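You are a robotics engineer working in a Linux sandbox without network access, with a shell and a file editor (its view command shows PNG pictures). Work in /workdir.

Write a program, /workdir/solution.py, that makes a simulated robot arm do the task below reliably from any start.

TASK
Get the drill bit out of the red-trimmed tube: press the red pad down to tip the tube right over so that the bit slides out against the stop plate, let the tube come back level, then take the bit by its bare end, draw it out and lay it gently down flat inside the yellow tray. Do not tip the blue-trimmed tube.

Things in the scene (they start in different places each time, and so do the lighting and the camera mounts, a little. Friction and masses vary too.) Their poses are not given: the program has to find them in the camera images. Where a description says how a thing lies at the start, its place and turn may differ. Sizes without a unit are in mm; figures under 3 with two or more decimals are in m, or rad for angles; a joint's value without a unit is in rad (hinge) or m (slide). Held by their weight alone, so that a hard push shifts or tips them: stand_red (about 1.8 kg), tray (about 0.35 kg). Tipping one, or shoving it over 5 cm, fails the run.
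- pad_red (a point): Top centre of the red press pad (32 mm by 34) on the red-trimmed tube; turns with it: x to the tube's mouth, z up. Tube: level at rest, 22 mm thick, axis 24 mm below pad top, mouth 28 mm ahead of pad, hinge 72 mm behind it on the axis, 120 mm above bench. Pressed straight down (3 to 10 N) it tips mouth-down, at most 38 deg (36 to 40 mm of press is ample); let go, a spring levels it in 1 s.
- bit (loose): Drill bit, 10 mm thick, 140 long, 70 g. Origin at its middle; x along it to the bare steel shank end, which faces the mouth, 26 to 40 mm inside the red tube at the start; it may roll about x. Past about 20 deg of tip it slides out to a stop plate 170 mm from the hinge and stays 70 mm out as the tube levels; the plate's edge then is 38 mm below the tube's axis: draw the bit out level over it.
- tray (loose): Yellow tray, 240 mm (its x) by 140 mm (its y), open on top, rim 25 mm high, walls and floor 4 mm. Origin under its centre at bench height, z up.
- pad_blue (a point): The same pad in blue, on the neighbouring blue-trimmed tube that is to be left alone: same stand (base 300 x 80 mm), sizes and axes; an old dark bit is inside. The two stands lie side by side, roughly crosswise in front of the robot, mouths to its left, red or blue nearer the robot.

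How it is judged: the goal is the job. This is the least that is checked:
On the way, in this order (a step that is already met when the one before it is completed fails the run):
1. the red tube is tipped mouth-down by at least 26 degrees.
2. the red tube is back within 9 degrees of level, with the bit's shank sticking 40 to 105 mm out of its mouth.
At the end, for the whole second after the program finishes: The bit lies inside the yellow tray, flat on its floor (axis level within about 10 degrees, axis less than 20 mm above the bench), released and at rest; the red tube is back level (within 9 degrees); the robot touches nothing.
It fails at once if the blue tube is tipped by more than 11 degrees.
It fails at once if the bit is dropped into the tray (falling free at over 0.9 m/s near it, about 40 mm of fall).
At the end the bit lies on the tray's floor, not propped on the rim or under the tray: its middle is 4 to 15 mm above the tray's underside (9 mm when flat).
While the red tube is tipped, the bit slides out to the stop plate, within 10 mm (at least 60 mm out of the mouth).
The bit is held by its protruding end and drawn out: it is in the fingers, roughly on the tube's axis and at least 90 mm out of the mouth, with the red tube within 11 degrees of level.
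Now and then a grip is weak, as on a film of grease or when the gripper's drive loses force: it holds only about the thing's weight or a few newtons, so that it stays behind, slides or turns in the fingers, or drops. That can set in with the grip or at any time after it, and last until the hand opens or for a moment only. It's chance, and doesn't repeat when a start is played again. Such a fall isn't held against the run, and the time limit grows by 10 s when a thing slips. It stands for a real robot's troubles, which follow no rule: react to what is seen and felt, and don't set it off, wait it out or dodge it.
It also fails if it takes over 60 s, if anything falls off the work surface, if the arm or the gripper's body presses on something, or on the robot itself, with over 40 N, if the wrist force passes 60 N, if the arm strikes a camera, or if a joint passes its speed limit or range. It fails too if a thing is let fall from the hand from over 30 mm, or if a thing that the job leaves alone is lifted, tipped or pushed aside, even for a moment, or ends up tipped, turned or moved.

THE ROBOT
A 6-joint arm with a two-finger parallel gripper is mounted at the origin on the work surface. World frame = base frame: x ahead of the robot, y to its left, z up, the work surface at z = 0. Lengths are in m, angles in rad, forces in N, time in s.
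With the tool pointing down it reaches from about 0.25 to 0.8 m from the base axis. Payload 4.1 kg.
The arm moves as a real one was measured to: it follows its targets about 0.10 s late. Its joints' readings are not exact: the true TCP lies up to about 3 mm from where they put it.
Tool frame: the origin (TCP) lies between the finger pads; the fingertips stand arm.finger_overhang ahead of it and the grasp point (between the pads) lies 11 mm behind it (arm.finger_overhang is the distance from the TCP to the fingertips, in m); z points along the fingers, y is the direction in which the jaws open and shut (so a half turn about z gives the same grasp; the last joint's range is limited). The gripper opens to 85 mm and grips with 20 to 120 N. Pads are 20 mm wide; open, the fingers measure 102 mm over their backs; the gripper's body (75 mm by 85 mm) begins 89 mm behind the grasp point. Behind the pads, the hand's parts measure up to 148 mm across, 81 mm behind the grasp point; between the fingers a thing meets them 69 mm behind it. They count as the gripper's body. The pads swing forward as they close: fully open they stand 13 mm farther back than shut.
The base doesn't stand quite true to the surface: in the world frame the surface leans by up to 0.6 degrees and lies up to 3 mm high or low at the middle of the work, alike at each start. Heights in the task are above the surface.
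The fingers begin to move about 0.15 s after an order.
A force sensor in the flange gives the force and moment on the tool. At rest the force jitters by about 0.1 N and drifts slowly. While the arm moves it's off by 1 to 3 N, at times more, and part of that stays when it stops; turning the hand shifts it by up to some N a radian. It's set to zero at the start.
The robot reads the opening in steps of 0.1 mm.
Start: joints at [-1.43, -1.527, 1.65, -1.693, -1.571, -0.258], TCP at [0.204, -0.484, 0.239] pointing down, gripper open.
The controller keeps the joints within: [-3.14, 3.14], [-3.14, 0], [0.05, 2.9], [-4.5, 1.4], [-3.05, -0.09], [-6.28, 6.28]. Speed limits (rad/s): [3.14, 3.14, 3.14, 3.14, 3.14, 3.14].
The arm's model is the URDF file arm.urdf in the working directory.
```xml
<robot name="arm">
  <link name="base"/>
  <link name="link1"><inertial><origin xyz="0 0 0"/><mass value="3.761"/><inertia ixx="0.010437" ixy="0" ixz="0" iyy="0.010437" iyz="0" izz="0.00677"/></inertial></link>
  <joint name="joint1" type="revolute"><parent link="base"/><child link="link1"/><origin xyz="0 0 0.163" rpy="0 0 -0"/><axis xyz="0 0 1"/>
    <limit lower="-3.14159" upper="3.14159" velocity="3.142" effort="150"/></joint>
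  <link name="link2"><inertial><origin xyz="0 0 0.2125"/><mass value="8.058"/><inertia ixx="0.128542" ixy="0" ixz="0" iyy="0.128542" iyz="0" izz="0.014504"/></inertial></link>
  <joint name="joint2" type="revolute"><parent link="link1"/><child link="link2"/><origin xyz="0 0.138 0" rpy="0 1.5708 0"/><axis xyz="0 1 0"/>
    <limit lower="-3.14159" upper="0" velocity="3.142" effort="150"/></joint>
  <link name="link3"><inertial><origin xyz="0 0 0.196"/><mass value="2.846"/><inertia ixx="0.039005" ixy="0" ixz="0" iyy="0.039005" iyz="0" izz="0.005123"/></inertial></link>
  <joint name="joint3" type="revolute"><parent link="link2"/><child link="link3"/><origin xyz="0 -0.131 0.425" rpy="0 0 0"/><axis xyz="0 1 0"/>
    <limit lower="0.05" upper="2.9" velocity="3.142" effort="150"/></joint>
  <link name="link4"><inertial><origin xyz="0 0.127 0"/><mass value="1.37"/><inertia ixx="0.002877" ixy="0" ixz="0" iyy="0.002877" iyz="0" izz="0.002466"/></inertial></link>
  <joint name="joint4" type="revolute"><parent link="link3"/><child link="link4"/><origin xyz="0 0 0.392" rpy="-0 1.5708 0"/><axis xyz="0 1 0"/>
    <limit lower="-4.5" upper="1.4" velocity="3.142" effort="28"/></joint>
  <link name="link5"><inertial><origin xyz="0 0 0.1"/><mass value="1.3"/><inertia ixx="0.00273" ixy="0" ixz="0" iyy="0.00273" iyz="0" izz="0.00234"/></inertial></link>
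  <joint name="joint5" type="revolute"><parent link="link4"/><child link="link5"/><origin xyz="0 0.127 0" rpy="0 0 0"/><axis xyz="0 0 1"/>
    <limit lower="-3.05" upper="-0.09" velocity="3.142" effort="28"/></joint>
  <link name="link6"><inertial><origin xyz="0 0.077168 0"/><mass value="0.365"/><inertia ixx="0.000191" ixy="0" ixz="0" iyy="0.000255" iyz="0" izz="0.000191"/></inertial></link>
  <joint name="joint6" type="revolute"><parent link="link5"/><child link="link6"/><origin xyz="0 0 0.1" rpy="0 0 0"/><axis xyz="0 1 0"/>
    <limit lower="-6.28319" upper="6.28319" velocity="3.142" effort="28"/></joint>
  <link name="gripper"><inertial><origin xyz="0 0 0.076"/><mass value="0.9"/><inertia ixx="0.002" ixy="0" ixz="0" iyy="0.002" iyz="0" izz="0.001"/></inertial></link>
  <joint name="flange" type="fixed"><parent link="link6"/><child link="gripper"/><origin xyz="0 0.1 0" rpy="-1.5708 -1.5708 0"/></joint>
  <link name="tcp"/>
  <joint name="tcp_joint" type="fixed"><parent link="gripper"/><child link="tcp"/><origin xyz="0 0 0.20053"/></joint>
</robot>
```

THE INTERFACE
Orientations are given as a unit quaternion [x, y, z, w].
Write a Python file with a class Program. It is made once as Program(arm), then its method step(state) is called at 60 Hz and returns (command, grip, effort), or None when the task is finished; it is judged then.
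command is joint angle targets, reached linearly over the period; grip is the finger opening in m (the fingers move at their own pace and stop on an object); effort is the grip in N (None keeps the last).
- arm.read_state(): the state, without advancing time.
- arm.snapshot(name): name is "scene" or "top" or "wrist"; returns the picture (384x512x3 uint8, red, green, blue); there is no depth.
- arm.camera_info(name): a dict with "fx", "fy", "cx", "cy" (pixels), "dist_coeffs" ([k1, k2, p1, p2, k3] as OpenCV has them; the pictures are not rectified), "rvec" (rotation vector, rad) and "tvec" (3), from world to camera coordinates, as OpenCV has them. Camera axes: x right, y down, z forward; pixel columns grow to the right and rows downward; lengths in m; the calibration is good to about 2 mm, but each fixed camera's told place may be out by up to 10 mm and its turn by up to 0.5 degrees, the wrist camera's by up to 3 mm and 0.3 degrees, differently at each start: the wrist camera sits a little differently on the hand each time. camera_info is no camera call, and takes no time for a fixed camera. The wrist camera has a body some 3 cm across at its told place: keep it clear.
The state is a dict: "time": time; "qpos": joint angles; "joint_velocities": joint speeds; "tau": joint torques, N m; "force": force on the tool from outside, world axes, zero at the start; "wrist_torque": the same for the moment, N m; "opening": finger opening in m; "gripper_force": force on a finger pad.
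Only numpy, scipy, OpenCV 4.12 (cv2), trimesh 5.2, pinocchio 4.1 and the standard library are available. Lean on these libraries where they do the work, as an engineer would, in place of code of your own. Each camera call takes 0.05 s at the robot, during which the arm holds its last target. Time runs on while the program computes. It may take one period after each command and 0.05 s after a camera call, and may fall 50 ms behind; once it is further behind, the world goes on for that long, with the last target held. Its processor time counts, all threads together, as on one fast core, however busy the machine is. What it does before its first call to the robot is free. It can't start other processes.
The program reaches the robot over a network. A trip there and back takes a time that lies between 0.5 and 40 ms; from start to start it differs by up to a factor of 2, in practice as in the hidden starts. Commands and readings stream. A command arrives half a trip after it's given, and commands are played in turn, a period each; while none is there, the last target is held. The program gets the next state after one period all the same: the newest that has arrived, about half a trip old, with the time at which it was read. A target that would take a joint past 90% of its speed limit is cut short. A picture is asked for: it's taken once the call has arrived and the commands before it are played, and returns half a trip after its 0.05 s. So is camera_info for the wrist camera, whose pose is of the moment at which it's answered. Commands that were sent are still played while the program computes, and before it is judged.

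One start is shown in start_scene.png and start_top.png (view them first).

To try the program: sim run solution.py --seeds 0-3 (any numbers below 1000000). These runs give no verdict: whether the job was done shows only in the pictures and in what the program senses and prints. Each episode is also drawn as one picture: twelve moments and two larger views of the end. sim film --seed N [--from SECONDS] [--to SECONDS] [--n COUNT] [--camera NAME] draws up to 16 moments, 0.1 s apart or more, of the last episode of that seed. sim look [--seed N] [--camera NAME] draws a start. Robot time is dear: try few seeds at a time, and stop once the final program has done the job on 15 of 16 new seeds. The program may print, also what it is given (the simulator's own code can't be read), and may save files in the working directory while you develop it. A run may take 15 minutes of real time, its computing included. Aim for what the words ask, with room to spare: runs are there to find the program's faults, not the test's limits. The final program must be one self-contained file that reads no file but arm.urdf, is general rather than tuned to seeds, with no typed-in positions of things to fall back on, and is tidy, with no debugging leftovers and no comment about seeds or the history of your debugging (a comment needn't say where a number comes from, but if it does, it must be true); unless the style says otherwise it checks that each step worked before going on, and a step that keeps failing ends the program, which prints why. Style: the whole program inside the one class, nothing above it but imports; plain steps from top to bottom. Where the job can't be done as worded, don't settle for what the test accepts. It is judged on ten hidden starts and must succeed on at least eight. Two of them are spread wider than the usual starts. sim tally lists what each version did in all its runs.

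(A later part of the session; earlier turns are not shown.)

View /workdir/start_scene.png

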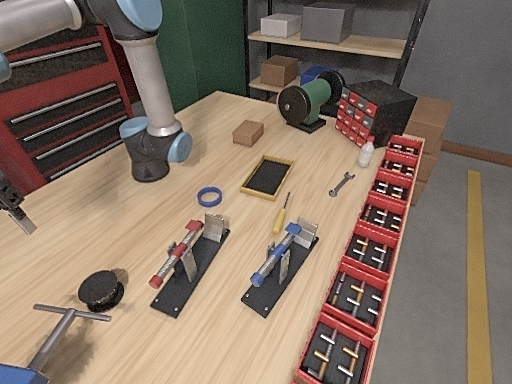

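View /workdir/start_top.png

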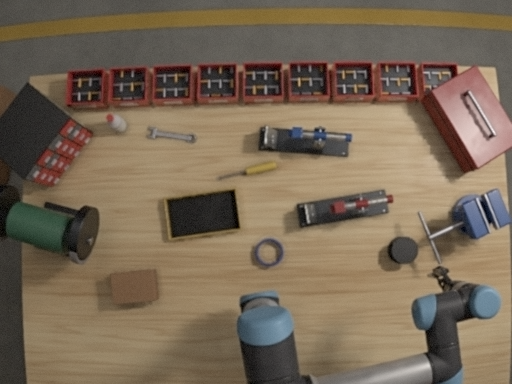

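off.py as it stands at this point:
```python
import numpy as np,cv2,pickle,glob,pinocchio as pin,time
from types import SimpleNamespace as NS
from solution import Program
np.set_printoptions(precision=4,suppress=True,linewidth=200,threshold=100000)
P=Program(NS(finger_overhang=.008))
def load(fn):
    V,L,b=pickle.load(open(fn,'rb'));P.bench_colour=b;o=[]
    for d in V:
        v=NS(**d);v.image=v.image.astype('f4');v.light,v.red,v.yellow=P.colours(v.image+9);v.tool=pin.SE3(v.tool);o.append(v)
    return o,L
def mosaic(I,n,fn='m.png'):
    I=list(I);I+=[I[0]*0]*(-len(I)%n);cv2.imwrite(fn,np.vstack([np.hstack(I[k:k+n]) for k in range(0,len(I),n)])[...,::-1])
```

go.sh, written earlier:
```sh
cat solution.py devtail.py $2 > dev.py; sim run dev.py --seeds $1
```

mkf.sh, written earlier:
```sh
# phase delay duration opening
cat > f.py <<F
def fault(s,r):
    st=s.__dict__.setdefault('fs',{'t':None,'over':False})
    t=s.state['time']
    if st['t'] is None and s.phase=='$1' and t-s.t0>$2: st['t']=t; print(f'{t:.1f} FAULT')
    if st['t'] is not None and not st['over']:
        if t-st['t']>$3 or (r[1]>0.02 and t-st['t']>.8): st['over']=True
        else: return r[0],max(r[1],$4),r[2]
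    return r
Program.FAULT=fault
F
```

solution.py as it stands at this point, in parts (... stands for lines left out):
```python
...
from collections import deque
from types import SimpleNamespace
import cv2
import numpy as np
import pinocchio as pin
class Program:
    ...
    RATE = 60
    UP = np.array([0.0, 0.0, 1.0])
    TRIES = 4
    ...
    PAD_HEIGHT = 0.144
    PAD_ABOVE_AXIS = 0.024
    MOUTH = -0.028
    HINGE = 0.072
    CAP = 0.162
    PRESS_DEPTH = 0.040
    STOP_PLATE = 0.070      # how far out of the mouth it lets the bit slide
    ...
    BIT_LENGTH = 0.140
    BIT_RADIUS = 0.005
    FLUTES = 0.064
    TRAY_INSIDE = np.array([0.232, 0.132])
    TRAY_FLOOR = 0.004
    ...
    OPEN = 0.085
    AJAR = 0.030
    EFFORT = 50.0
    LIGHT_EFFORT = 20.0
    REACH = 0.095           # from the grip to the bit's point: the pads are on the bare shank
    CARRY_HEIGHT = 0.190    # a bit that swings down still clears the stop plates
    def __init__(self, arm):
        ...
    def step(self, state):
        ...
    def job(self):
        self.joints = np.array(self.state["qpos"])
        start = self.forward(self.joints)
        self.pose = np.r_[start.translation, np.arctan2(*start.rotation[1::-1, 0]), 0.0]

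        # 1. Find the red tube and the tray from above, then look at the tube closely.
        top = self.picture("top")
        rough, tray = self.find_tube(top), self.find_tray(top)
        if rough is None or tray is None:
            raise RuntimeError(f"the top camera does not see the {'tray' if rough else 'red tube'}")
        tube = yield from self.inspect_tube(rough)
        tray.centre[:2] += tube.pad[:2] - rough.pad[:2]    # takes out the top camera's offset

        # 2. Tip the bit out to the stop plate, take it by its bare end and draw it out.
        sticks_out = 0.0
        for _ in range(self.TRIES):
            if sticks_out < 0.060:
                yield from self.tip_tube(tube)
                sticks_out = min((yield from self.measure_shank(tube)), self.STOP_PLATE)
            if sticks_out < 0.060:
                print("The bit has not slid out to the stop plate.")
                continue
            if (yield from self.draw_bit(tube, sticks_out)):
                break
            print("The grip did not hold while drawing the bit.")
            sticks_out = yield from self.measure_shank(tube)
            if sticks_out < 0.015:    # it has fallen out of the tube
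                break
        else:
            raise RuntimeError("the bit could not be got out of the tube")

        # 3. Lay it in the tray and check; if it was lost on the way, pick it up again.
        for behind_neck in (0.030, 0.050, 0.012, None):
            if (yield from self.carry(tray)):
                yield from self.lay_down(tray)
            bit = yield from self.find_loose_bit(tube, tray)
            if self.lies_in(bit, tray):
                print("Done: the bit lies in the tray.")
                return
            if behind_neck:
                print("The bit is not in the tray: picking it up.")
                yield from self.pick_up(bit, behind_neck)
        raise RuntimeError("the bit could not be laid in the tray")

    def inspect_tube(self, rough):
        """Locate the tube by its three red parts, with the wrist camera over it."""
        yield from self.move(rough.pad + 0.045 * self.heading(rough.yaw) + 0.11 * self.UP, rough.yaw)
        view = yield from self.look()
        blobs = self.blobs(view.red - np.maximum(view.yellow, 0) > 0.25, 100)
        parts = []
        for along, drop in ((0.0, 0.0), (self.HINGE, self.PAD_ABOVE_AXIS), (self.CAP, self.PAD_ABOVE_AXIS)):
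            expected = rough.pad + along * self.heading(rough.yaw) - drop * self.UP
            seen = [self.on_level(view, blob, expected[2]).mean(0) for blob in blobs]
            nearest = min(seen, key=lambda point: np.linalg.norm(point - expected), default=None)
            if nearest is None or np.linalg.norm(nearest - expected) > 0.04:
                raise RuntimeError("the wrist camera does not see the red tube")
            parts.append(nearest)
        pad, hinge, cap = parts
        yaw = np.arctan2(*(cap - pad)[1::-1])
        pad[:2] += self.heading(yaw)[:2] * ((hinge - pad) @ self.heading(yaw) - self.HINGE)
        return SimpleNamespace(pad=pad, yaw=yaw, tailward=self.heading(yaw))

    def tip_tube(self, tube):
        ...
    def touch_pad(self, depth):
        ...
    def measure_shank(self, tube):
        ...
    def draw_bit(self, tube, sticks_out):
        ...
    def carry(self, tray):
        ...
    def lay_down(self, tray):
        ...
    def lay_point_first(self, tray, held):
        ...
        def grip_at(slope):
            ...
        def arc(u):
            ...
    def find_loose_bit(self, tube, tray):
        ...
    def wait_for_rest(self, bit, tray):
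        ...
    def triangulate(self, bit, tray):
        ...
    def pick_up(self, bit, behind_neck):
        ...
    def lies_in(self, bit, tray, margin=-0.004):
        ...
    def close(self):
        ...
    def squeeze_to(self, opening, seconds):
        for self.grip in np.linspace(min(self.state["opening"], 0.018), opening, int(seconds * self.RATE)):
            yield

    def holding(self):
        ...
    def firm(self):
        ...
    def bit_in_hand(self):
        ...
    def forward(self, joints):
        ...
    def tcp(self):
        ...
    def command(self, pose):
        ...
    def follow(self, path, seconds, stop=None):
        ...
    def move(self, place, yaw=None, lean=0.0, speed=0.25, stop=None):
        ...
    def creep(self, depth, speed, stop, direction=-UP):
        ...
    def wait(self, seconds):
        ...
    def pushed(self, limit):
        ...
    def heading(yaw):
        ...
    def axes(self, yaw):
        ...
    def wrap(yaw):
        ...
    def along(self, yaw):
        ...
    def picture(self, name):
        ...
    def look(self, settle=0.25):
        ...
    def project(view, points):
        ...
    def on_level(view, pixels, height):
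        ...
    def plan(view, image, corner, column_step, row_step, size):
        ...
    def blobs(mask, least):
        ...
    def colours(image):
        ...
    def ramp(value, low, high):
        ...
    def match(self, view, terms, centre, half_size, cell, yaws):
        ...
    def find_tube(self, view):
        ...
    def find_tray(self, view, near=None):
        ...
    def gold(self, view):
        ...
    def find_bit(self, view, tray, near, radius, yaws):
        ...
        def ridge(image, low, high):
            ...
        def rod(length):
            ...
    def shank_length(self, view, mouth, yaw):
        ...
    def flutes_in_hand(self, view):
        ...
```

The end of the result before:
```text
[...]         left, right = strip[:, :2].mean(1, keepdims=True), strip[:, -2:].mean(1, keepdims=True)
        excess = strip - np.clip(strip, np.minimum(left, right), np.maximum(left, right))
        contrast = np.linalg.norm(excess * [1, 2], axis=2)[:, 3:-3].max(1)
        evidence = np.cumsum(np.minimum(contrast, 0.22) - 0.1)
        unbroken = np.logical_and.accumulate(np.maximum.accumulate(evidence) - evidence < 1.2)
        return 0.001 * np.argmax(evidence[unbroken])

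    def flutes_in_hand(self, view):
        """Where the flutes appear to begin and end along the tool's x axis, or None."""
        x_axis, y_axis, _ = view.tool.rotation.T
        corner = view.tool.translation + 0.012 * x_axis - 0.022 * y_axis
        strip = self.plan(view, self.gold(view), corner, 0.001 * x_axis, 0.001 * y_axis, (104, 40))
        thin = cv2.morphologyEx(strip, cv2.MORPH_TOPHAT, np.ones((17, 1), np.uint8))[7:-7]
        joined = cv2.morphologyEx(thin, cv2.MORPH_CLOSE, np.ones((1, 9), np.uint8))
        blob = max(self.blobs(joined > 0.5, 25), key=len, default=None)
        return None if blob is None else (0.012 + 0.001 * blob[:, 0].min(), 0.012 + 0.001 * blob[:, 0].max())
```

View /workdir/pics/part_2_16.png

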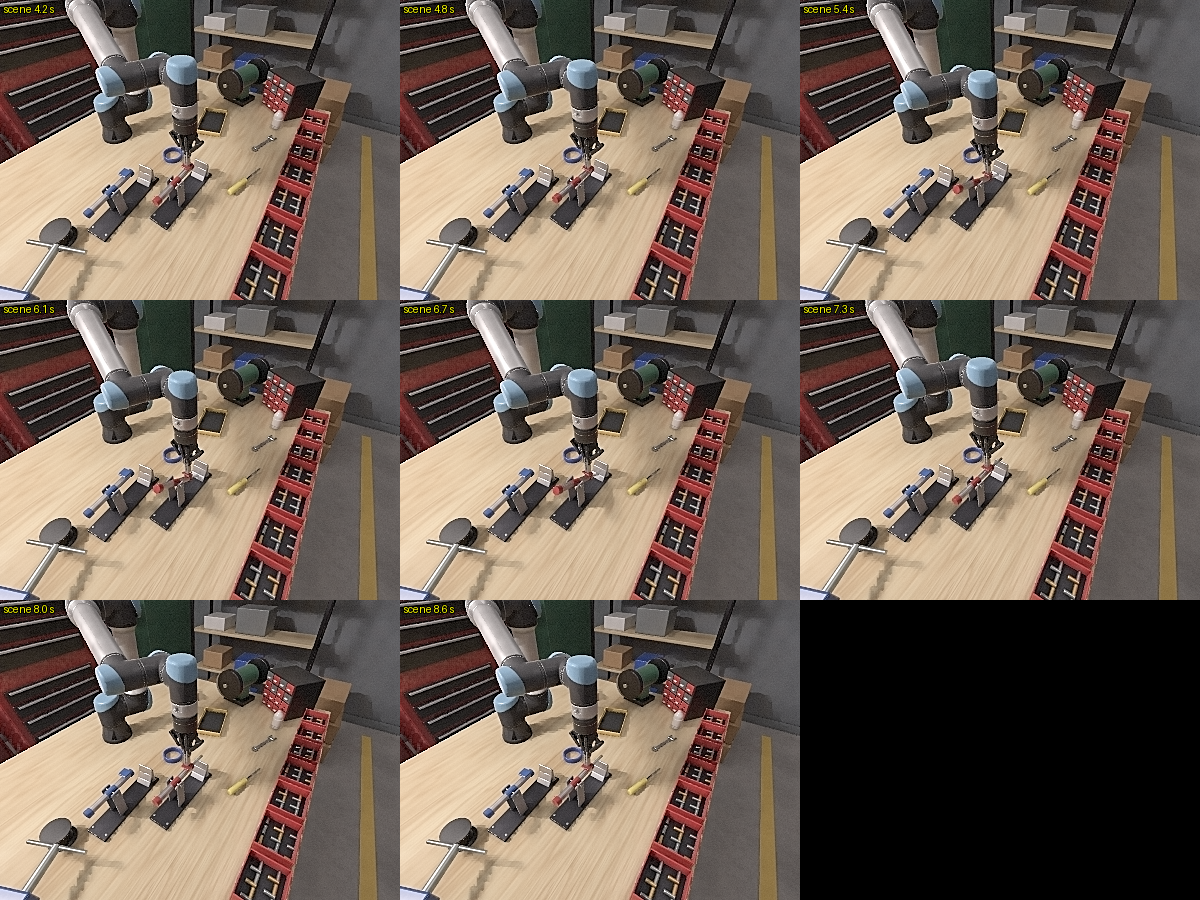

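```bash
cd /workdir; python - <<'E'
s=open('solution.py').read()
s=s.replace('''        for self.grip in np.linspace(min(self.state["opening"], 0.018), opening, int(seconds * self.RATE)):
            yield''','''        for width in np.linspace(min(self.state["opening"], 0.018), opening, int(seconds * self.RATE)):
            self.grip = width
            yield''')
s=s.replace("        for behind_neck in (0.030","        #    Each pick-up takes another place on the shank, in case something was in the way.\n        for behind_neck in (0.030")
open('solution.py','w').write(s)
from off import *
for fn in sorted(glob.glob('d/run*')):
    V,L=load(fn);o=[]
    for v in V[:5]:
        p=v.image[:200].reshape(-1,3)+9;p=p[p[:,1]>np.percentile(p[:,1],60)];m=np.median(p,0);o.append(m[0]/m[2])
    print(np.round(o,2),end=' ')
E
sh go.sh 116; sh go.sh 122
```

```text
[1.46 1.31 1.32 1.33 1.34] [1.44 1.34 1.34 1.34 1.34] [1.47 1.33 1.31 1.31 1.33] [1.44 1.33 1.35 1.36 1.33] [1.46 1.34 1.32 1.32 1.33] [1.4  1.3  1.31 1.31 1.33] [1.44 1.33 1.33 1.32 1.32] [1.46 1.32 1.33 1.33 1.33] [1.44 1.31 1.33 1.33 1.33] [1.42 1.31 1.31 1.31 1.31] [1.43 1.33 1.33 1.33 1.34] [1.42 1.3  1.27 1.3  1.31] [1.44 1.32 1.35 1.35 1.36] [1.43 1.33 1.33 1.33 1.34] [1.43 1.3  1.3  1.3  1.32] [1.42 1.31 1.33 1.32 1.33] [1.43 1.3  1.3  1.3  1.32] [1.42 1.31 1.33 1.32 1.33] [1.43 1.3  1.31 1.32 1.31] seed 116: ran (27.24 s, 0.72 s of it while the program computed)
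  peaks (forces smoothed over 0.04 s; joint_speed as a share of its limit): {'wrist_N': 14.23, 'joint_speed': 0.42}
  printed:
    0.0 find_tube pad=[0.435, -0.171, 0.144] yaw=-1.4661
    0.0 find_tray centre=[0.472, 0.358, 0.0] yaw=1.7279
    2.0 inspect_tube pad=[0.4432, -0.1907, 0.144] yaw=-1.4256 
    3.8 touch_pad [0.4432, -0.1907, 0.152] 
    8.2 touch_pad [0.4432, -0.1907, 0.152] 
    9.1 shank_length 0.068
    10.8 close None open=0.0095 gf=5 dF=[-0.6  0.2  0.4]
    11.0 flutes_in_hand None
    11.5 draw_bit False open=0.0300 gf=0 dF=[-0.1  0.2  0.2]
    The grip did not hold while drawing the bit.
    12.1 shank_length 0.068
    13.8 close None open=0.0050 gf=50 dF=[-0.8  0.2  1.2]
    14.7 flutes_in_hand [0.028, 0.054]
    15.8 flutes_in_hand [0.028, 0.09]
    15.8 draw_bit True open=0.0050 gf=50 dF=[ 0.1  0.3 -0.7]
    18.7 carry True open=0.0050 gf=50 dF=[-0.3 -0.2 -0.1]
    19.2 flutes_in_hand [0.027, 0.091]
    19.2 bit_in_hand reach=0.092 droop=0.08 
    20.3 flutes_in_hand [0.028, 0.091]
    20.3 bit_in_hand reach=0.092 droop=0.08 
    21.1 flutes_in_hand [0.028, 0.091]
    21.1 bit_in_hand reach=0.092 droop=0.08 
    23.6 lay_down None z=0.0154
    25.1 find_tray centre=[0.4822, 0.3403, 0.0] yaw=1.7453
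    25.1 find_bit neck=[0.4837, 0.3338, 0.009] yaw=4.8782 axis=[0.165, -0.9863, 0.0]
    25.8 find_bit neck=[0.4837, 0.3348, 0.009] yaw=4.8782 axis=[0.165, -0.9863, 0.0]
    25.8 find_loose_bit neck=[0.4837, 0.3348, 0.009] yaw=4.8782 axis=[0.165, -0.9863, 0.0] 
    Done: the bit lies in the tray.
    d/run021_5427.pkl
seed 116 drawn, picture: /workdir/pics/film_22_116.png
1 run
seed 122: ran (24.43 s, 0.72 s of it while the program computed)
  peaks (forces smoothed over 0.04 s; joint_speed as a share of its limit): {'wrist_N': 12.4, 'joint_speed': 0.52}
  printed:
    0.0 find_tube pad=[0.48, -0.255, 0.144] yaw=-1.6755
    0.0 find_tray centre=[0.468, 0.322, 0.0] yaw=1.6232
    1.9 inspect_tube pad=[0.4932, -0.2503, 0.144] yaw=-1.6449 
    3.8 touch_pad [0.4932, -0.2503, 0.1515] 
    8.1 touch_pad [0.4932, -0.2503, 0.1515] 
    9.1 shank_length 0.068
    10.8 close None open=0.0048 gf=51 dF=[ 0.5 -0.1  0.4]
    11.6 flutes_in_hand [0.029, 0.055]
    12.7 flutes_in_hand [0.029, 0.092]
    12.7 draw_bit True open=0.0048 gf=51 dF=[-0.1  0.1 -0.8]
    16.0 carry True open=0.0048 gf=51 dF=[0.1 0.3 0.3]
    16.5 flutes_in_hand [0.029, 0.092]
    16.5 bit_in_hand reach=0.092 droop=0.04 
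    17.6 flutes_in_hand [0.029, 0.092]
    17.6 bit_in_hand reach=0.092 droop=0.04 
    18.4 flutes_in_hand [0.029, 0.092]
    18.4 bit_in_hand reach=0.092 droop=0.04 
    20.8 lay_down None z=0.0156
    22.3 find_tray centre=[0.4832, 0.3307, 0.0] yaw=1.6581
    22.3 find_bit neck=[0.4822, 0.3217, 0.009] yaw=4.7647 axis=[0.0523, -0.9986, 0.0]
    23.0 find_bit neck=[0.4822, 0.3217, 0.009] yaw=4.7647 axis=[0.0523, -0.9986, 0.0]
    23.0 find_loose_bit neck=[0.4822, 0.3217, 0.009] yaw=4.7647 axis=[0.0523, -0.9986, 0.0] 
    Done: the bit lies in the tray.
    d/run022_5775.pkl
seed 122 drawn, picture: /workdir/pics/film_23_122.png
1 run
```

```bash
cd /workdir; python - <<'E'
s=open('solution.py').read()
def rep(a,b):
    global s
    assert a in s,a
    s=s.replace(a,b)
rep("expected = rough.pad + along","expected = (parts[0] if parts else rough.pad) + along")
rep("np.linalg.norm(nearest - expected) > 0.04:","np.linalg.norm(nearest - expected) > 0.05:")
open('solution.py','w').write(s)
E
sim run solution.py --seeds 2000-2003; sim run solution.py --seeds 2004-2007
```

```text
seed 2000: ran (24.51 s, 0.7 s of it while the program computed)
  peaks (forces smoothed over 0.04 s; joint_speed as a share of its limit): {'wrist_N': 13.39, 'joint_speed': 0.4}
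  printed:
    Done: the bit lies in the tray.
seed 2001: ran (23.97 s, 0.71 s of it while the program computed)
  peaks (forces smoothed over 0.04 s; joint_speed as a share of its limit): {'wrist_N': 11.45, 'joint_speed': 0.36}
  printed:
    Done: the bit lies in the tray.
seed 2002: ran (27.12 s, 0.7 s of it while the program computed)
  peaks (forces smoothed over 0.04 s; joint_speed as a share of its limit): {'wrist_N': 13.67, 'joint_speed': 0.43}
  printed:
    The grip did not hold while drawing the bit.
    Done: the bit lies in the tray.
seed 2003: ran (24.32 s, 0.71 s of it while the program computed)
  peaks (forces smoothed over 0.04 s; joint_speed as a share of its limit): {'wrist_N': 13.22, 'joint_speed': 0.37}
  printed:
    Done: the bit lies in the tray.
seed 2000 drawn, picture: /workdir/pics/film_27_2000.png
seed 2001 drawn, picture: /workdir/pics/film_27_2001.png
seed 2002 drawn, picture: /workdir/pics/film_27_2002.png
seed 2003 drawn, picture: /workdir/pics/film_27_2003.png
4 run
seed 2004: ran (25.02 s, 0.72 s of it while the program computed)
  peaks (forces smoothed over 0.04 s; joint_speed as a share of its limit): {'wrist_N': 13.04, 'joint_speed': 0.38}
  printed:
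    Done: the bit lies in the tray.
seed 2005: ran (27.12 s, 0.72 s of it while the program computed)
  peaks (forces smoothed over 0.04 s; joint_speed as a share of its limit): {'wrist_N': 13.39, 'joint_speed': 0.42}
  printed:
    The grip did not hold while drawing the bit.
    Done: the bit lies in the tray.
seed 2006: ran (24.17 s, 0.72 s of it while the program computed)
  peaks (forces smoothed over 0.04 s; joint_speed as a share of its limit): {'wrist_N': 13.27, 'joint_speed': 0.46}
  printed:
    Done: the bit lies in the tray.
seed 2007: ran (26.41 s, 0.7 s of it while the program computed)
  peaks (forces smoothed over 0.04 s; joint_speed as a share of its limit): {'wrist_N': 11.87, 'joint_speed': 0.43}
  printed:
    The grip did not hold while drawing the bit.
    Done: the bit lies in the tray.
seed 2004 drawn, picture: /workdir/pics/film_31_2004.png
seed 2005 drawn, picture: /workdir/pics/film_31_2005.png
seed 2006 drawn, picture: /workdir/pics/film_31_2006.png
seed 2007 drawn, picture: /workdir/pics/film_31_2007.png
4 run
```

```bash
cd /workdir; sim run solution.py --seeds 2008-2011; sim run solution.py --seeds 2012-2015; python -c "
import cv2,glob,numpy as np
F=sorted(glob.glob('pics/film_*_20[01][0-9].png'),key=lambda f:f[-8:]);print(len(F))
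I=[cv2.resize(cv2.imread(f)[675:],None,fx=.55,fy=.55,interpolation=cv2.INTER_AREA) for f in F];I+=[I[0]*0]*2
cv2.imwrite('m.png',np.vstack([np.hstack(I[k:k+3]) for k in range(0,18,3)]))"
```

View /workdir/m.png

```text
seed 2008: ran (24.52 s, 0.72 s of it while the program computed)
  peaks (forces smoothed over 0.04 s; joint_speed as a share of its limit): {'wrist_N': 11.78, 'joint_speed': 0.42}
  printed:
    Done: the bit lies in the tray.
seed 2009: ran (23.91 s, 0.71 s of it while the program computed)
  peaks (forces smoothed over 0.04 s; joint_speed as a share of its limit): {'wrist_N': 12.28, 'joint_speed': 0.49}
  printed:
    Done: the bit lies in the tray.
seed 2010: ran (24.19 s, 0.82 s of it while the program computed)
  peaks (forces smoothed over 0.04 s; joint_speed as a share of its limit): {'wrist_N': 12.93, 'joint_speed': 0.48}
  printed:
    Done: the bit lies in the tray.
seed 2011: ran (23.97 s, 0.72 s of it while the program computed)
  peaks (forces smoothed over 0.04 s; joint_speed as a share of its limit): {'wrist_N': 13.03, 'joint_speed': 0.42}
  printed:
    Done: the bit lies in the tray.
seed 2008 drawn, picture: /workdir/pics/film_35_2008.png
seed 2009 drawn, picture: /workdir/pics/film_35_2009.png
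seed 2010 drawn, picture: /workdir/pics/film_35_2010.png
seed 2011 drawn, picture: /workdir/pics/film_35_2011.png
4 run
seed 2012: ran (23.53 s, 0.74 s of it while the program computed)
  peaks (forces smoothed over 0.04 s; joint_speed as a share of its limit): {'wrist_N': 12.56, 'joint_speed': 0.51}
  printed:
    Done: the bit lies in the tray.
seed 2013: ran (25.1 s, 0.82 s of it while the program computed)
  peaks (forces smoothed over 0.04 s; joint_speed as a share of its limit): {'wrist_N': 12.8, 'joint_speed': 0.36}
  printed:
    Done: the bit lies in the tray.
seed 2014: ran (23.82 s, 0.72 s of it while the program computed)
  peaks (forces smoothed over 0.04 s; joint_speed as a share of its limit): {'wrist_N': 12.75, 'joint_speed': 0.43}
  printed:
    Done: the bit lies in the tray.
seed 2015: ran (27.81 s, 0.72 s of it while the program computed)
  peaks (forces smoothed over 0.04 s; joint_speed as a share of its limit): {'wrist_N': 13.42, 'joint_speed': 0.36}
  printed:
    The grip did not hold while drawing the bit.
    Done: the bit lies in the tray.
seed 2012 drawn, picture: /workdir/pics/film_39_2012.png
seed 2013 drawn, picture: /workdir/pics/film_39_2013.png
seed 2014 drawn, picture: /workdir/pics/film_39_2014.png
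seed 2015 drawn, picture: /workdir/pics/film_39_2015.png
4 run
16
```

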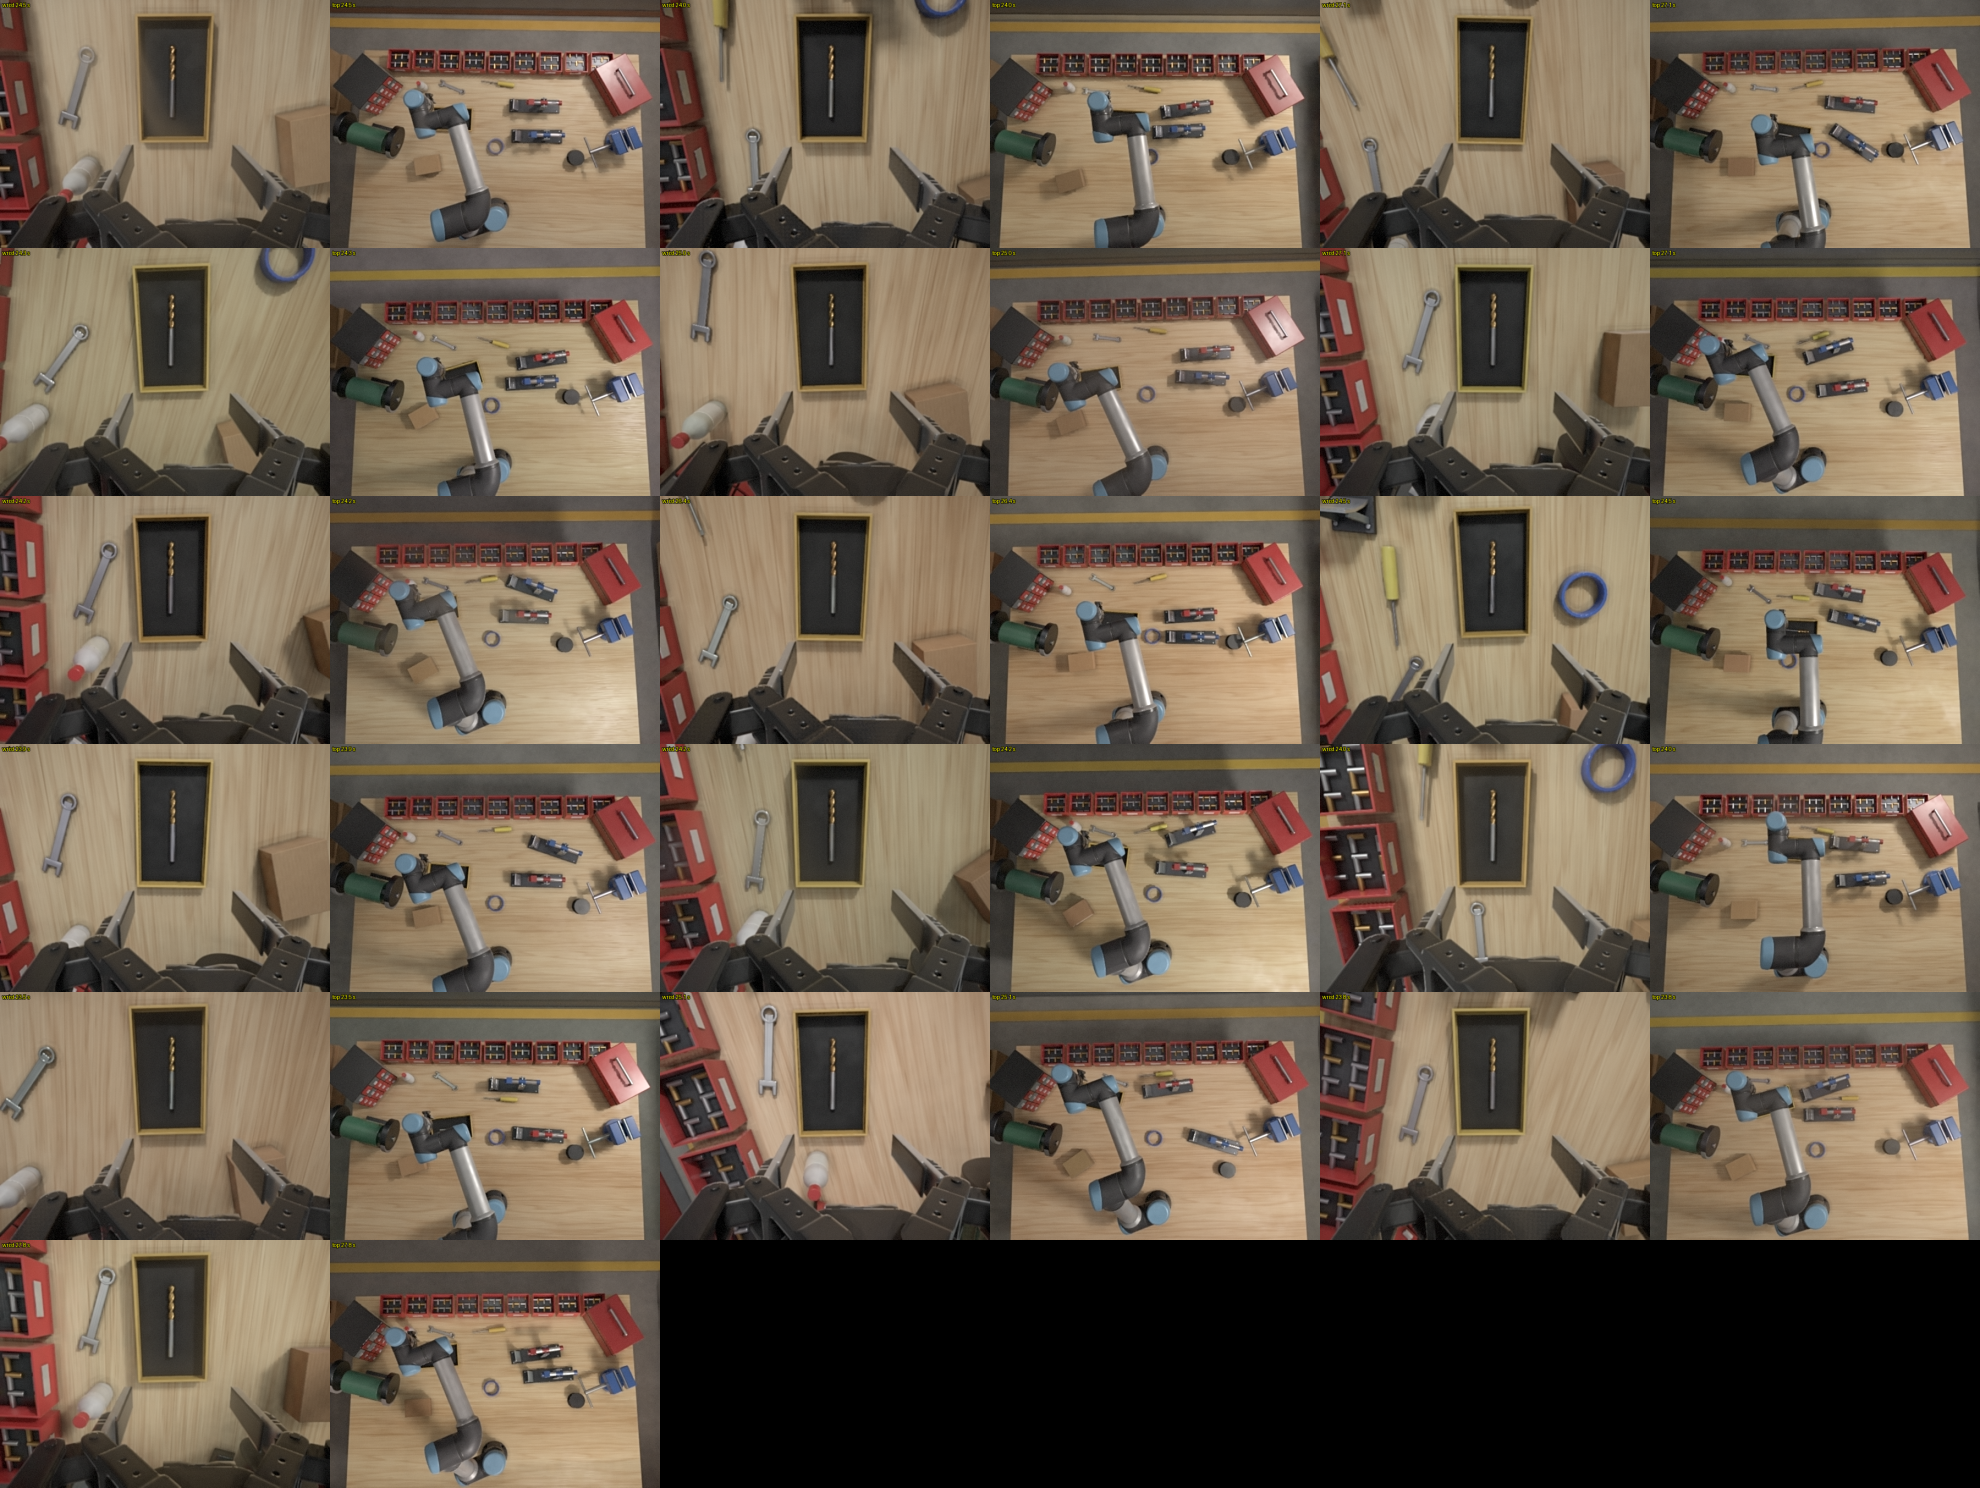

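```bash
cd /workdir; sim tally | tail -25; rm -rf d __pycache__ t?.py probe?.py dev.py devtail.py f.py off.py show.py go.sh mkf.sh looks.txt m.png m2.png; ls; grep -niE "seed|debug|self\.last" solution.py
```

```text
versions 1-9: 11 runs
version 10, dev.py: 1 runs, on seeds 10; peak wrist force 12 N, highest fall 7 mm, largest shift of a thing to be left alone 0 mm
version 11, dev.py: 1 runs, on seeds 11; peak wrist force 12 N, highest fall 16 mm, largest shift of a thing to be left alone 0 mm
version 12, dev.py: 1 runs, on seeds 12; peak wrist force 12 N, highest fall 8 mm, largest shift of a thing to be left alone 0 mm
version 13, dev.py: 1 runs, on seeds 13; peak wrist force 13 N, highest fall 118 mm, largest shift of a thing to be left alone 0 mm
version 14, dev.py: 1 runs, on seeds 11; peak wrist force 26 N, highest fall 17 mm, largest shift of a thing to be left alone 0 mm
version 15, dev.py: 1 runs, on seeds 14; peak wrist force 13 N, highest fall 23 mm, largest shift of a thing to be left alone 0 mm
version 16, dev.py: 1 runs, on seeds 15; peak wrist force 12 N, highest fall 14 mm, largest shift of a thing to be left alone 0 mm
version 17, dev.py: 1 runs, on seeds 14; peak wrist force 13 N, highest fall 23 mm, largest shift of a thing to be left alone 0 mm
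version 18, dev.py: 1 runs, on seeds 15; peak wrist force 16 N, highest fall 18 mm, largest shift of a thing to be left alone 0 mm
version 19, dev.py: 1 runs, on seeds 16; peak wrist force 13 N, highest fall 119 mm, largest shift of a thing to be left alone 0 mm
version 20, dev.py: 2 runs, on seeds 116,122; peak wrist force 14 N, highest fall 7 mm, largest shift of a thing to be left alone 0 mm
version 21, solution.py as it stands: 16 runs, on seeds 2000-2015; peak wrist force 14 N, highest fall 8 mm, largest shift of a thing to be left alone 0 mm
arm.urdf
pics
solution.py
start_scene.png
start_top.png
```

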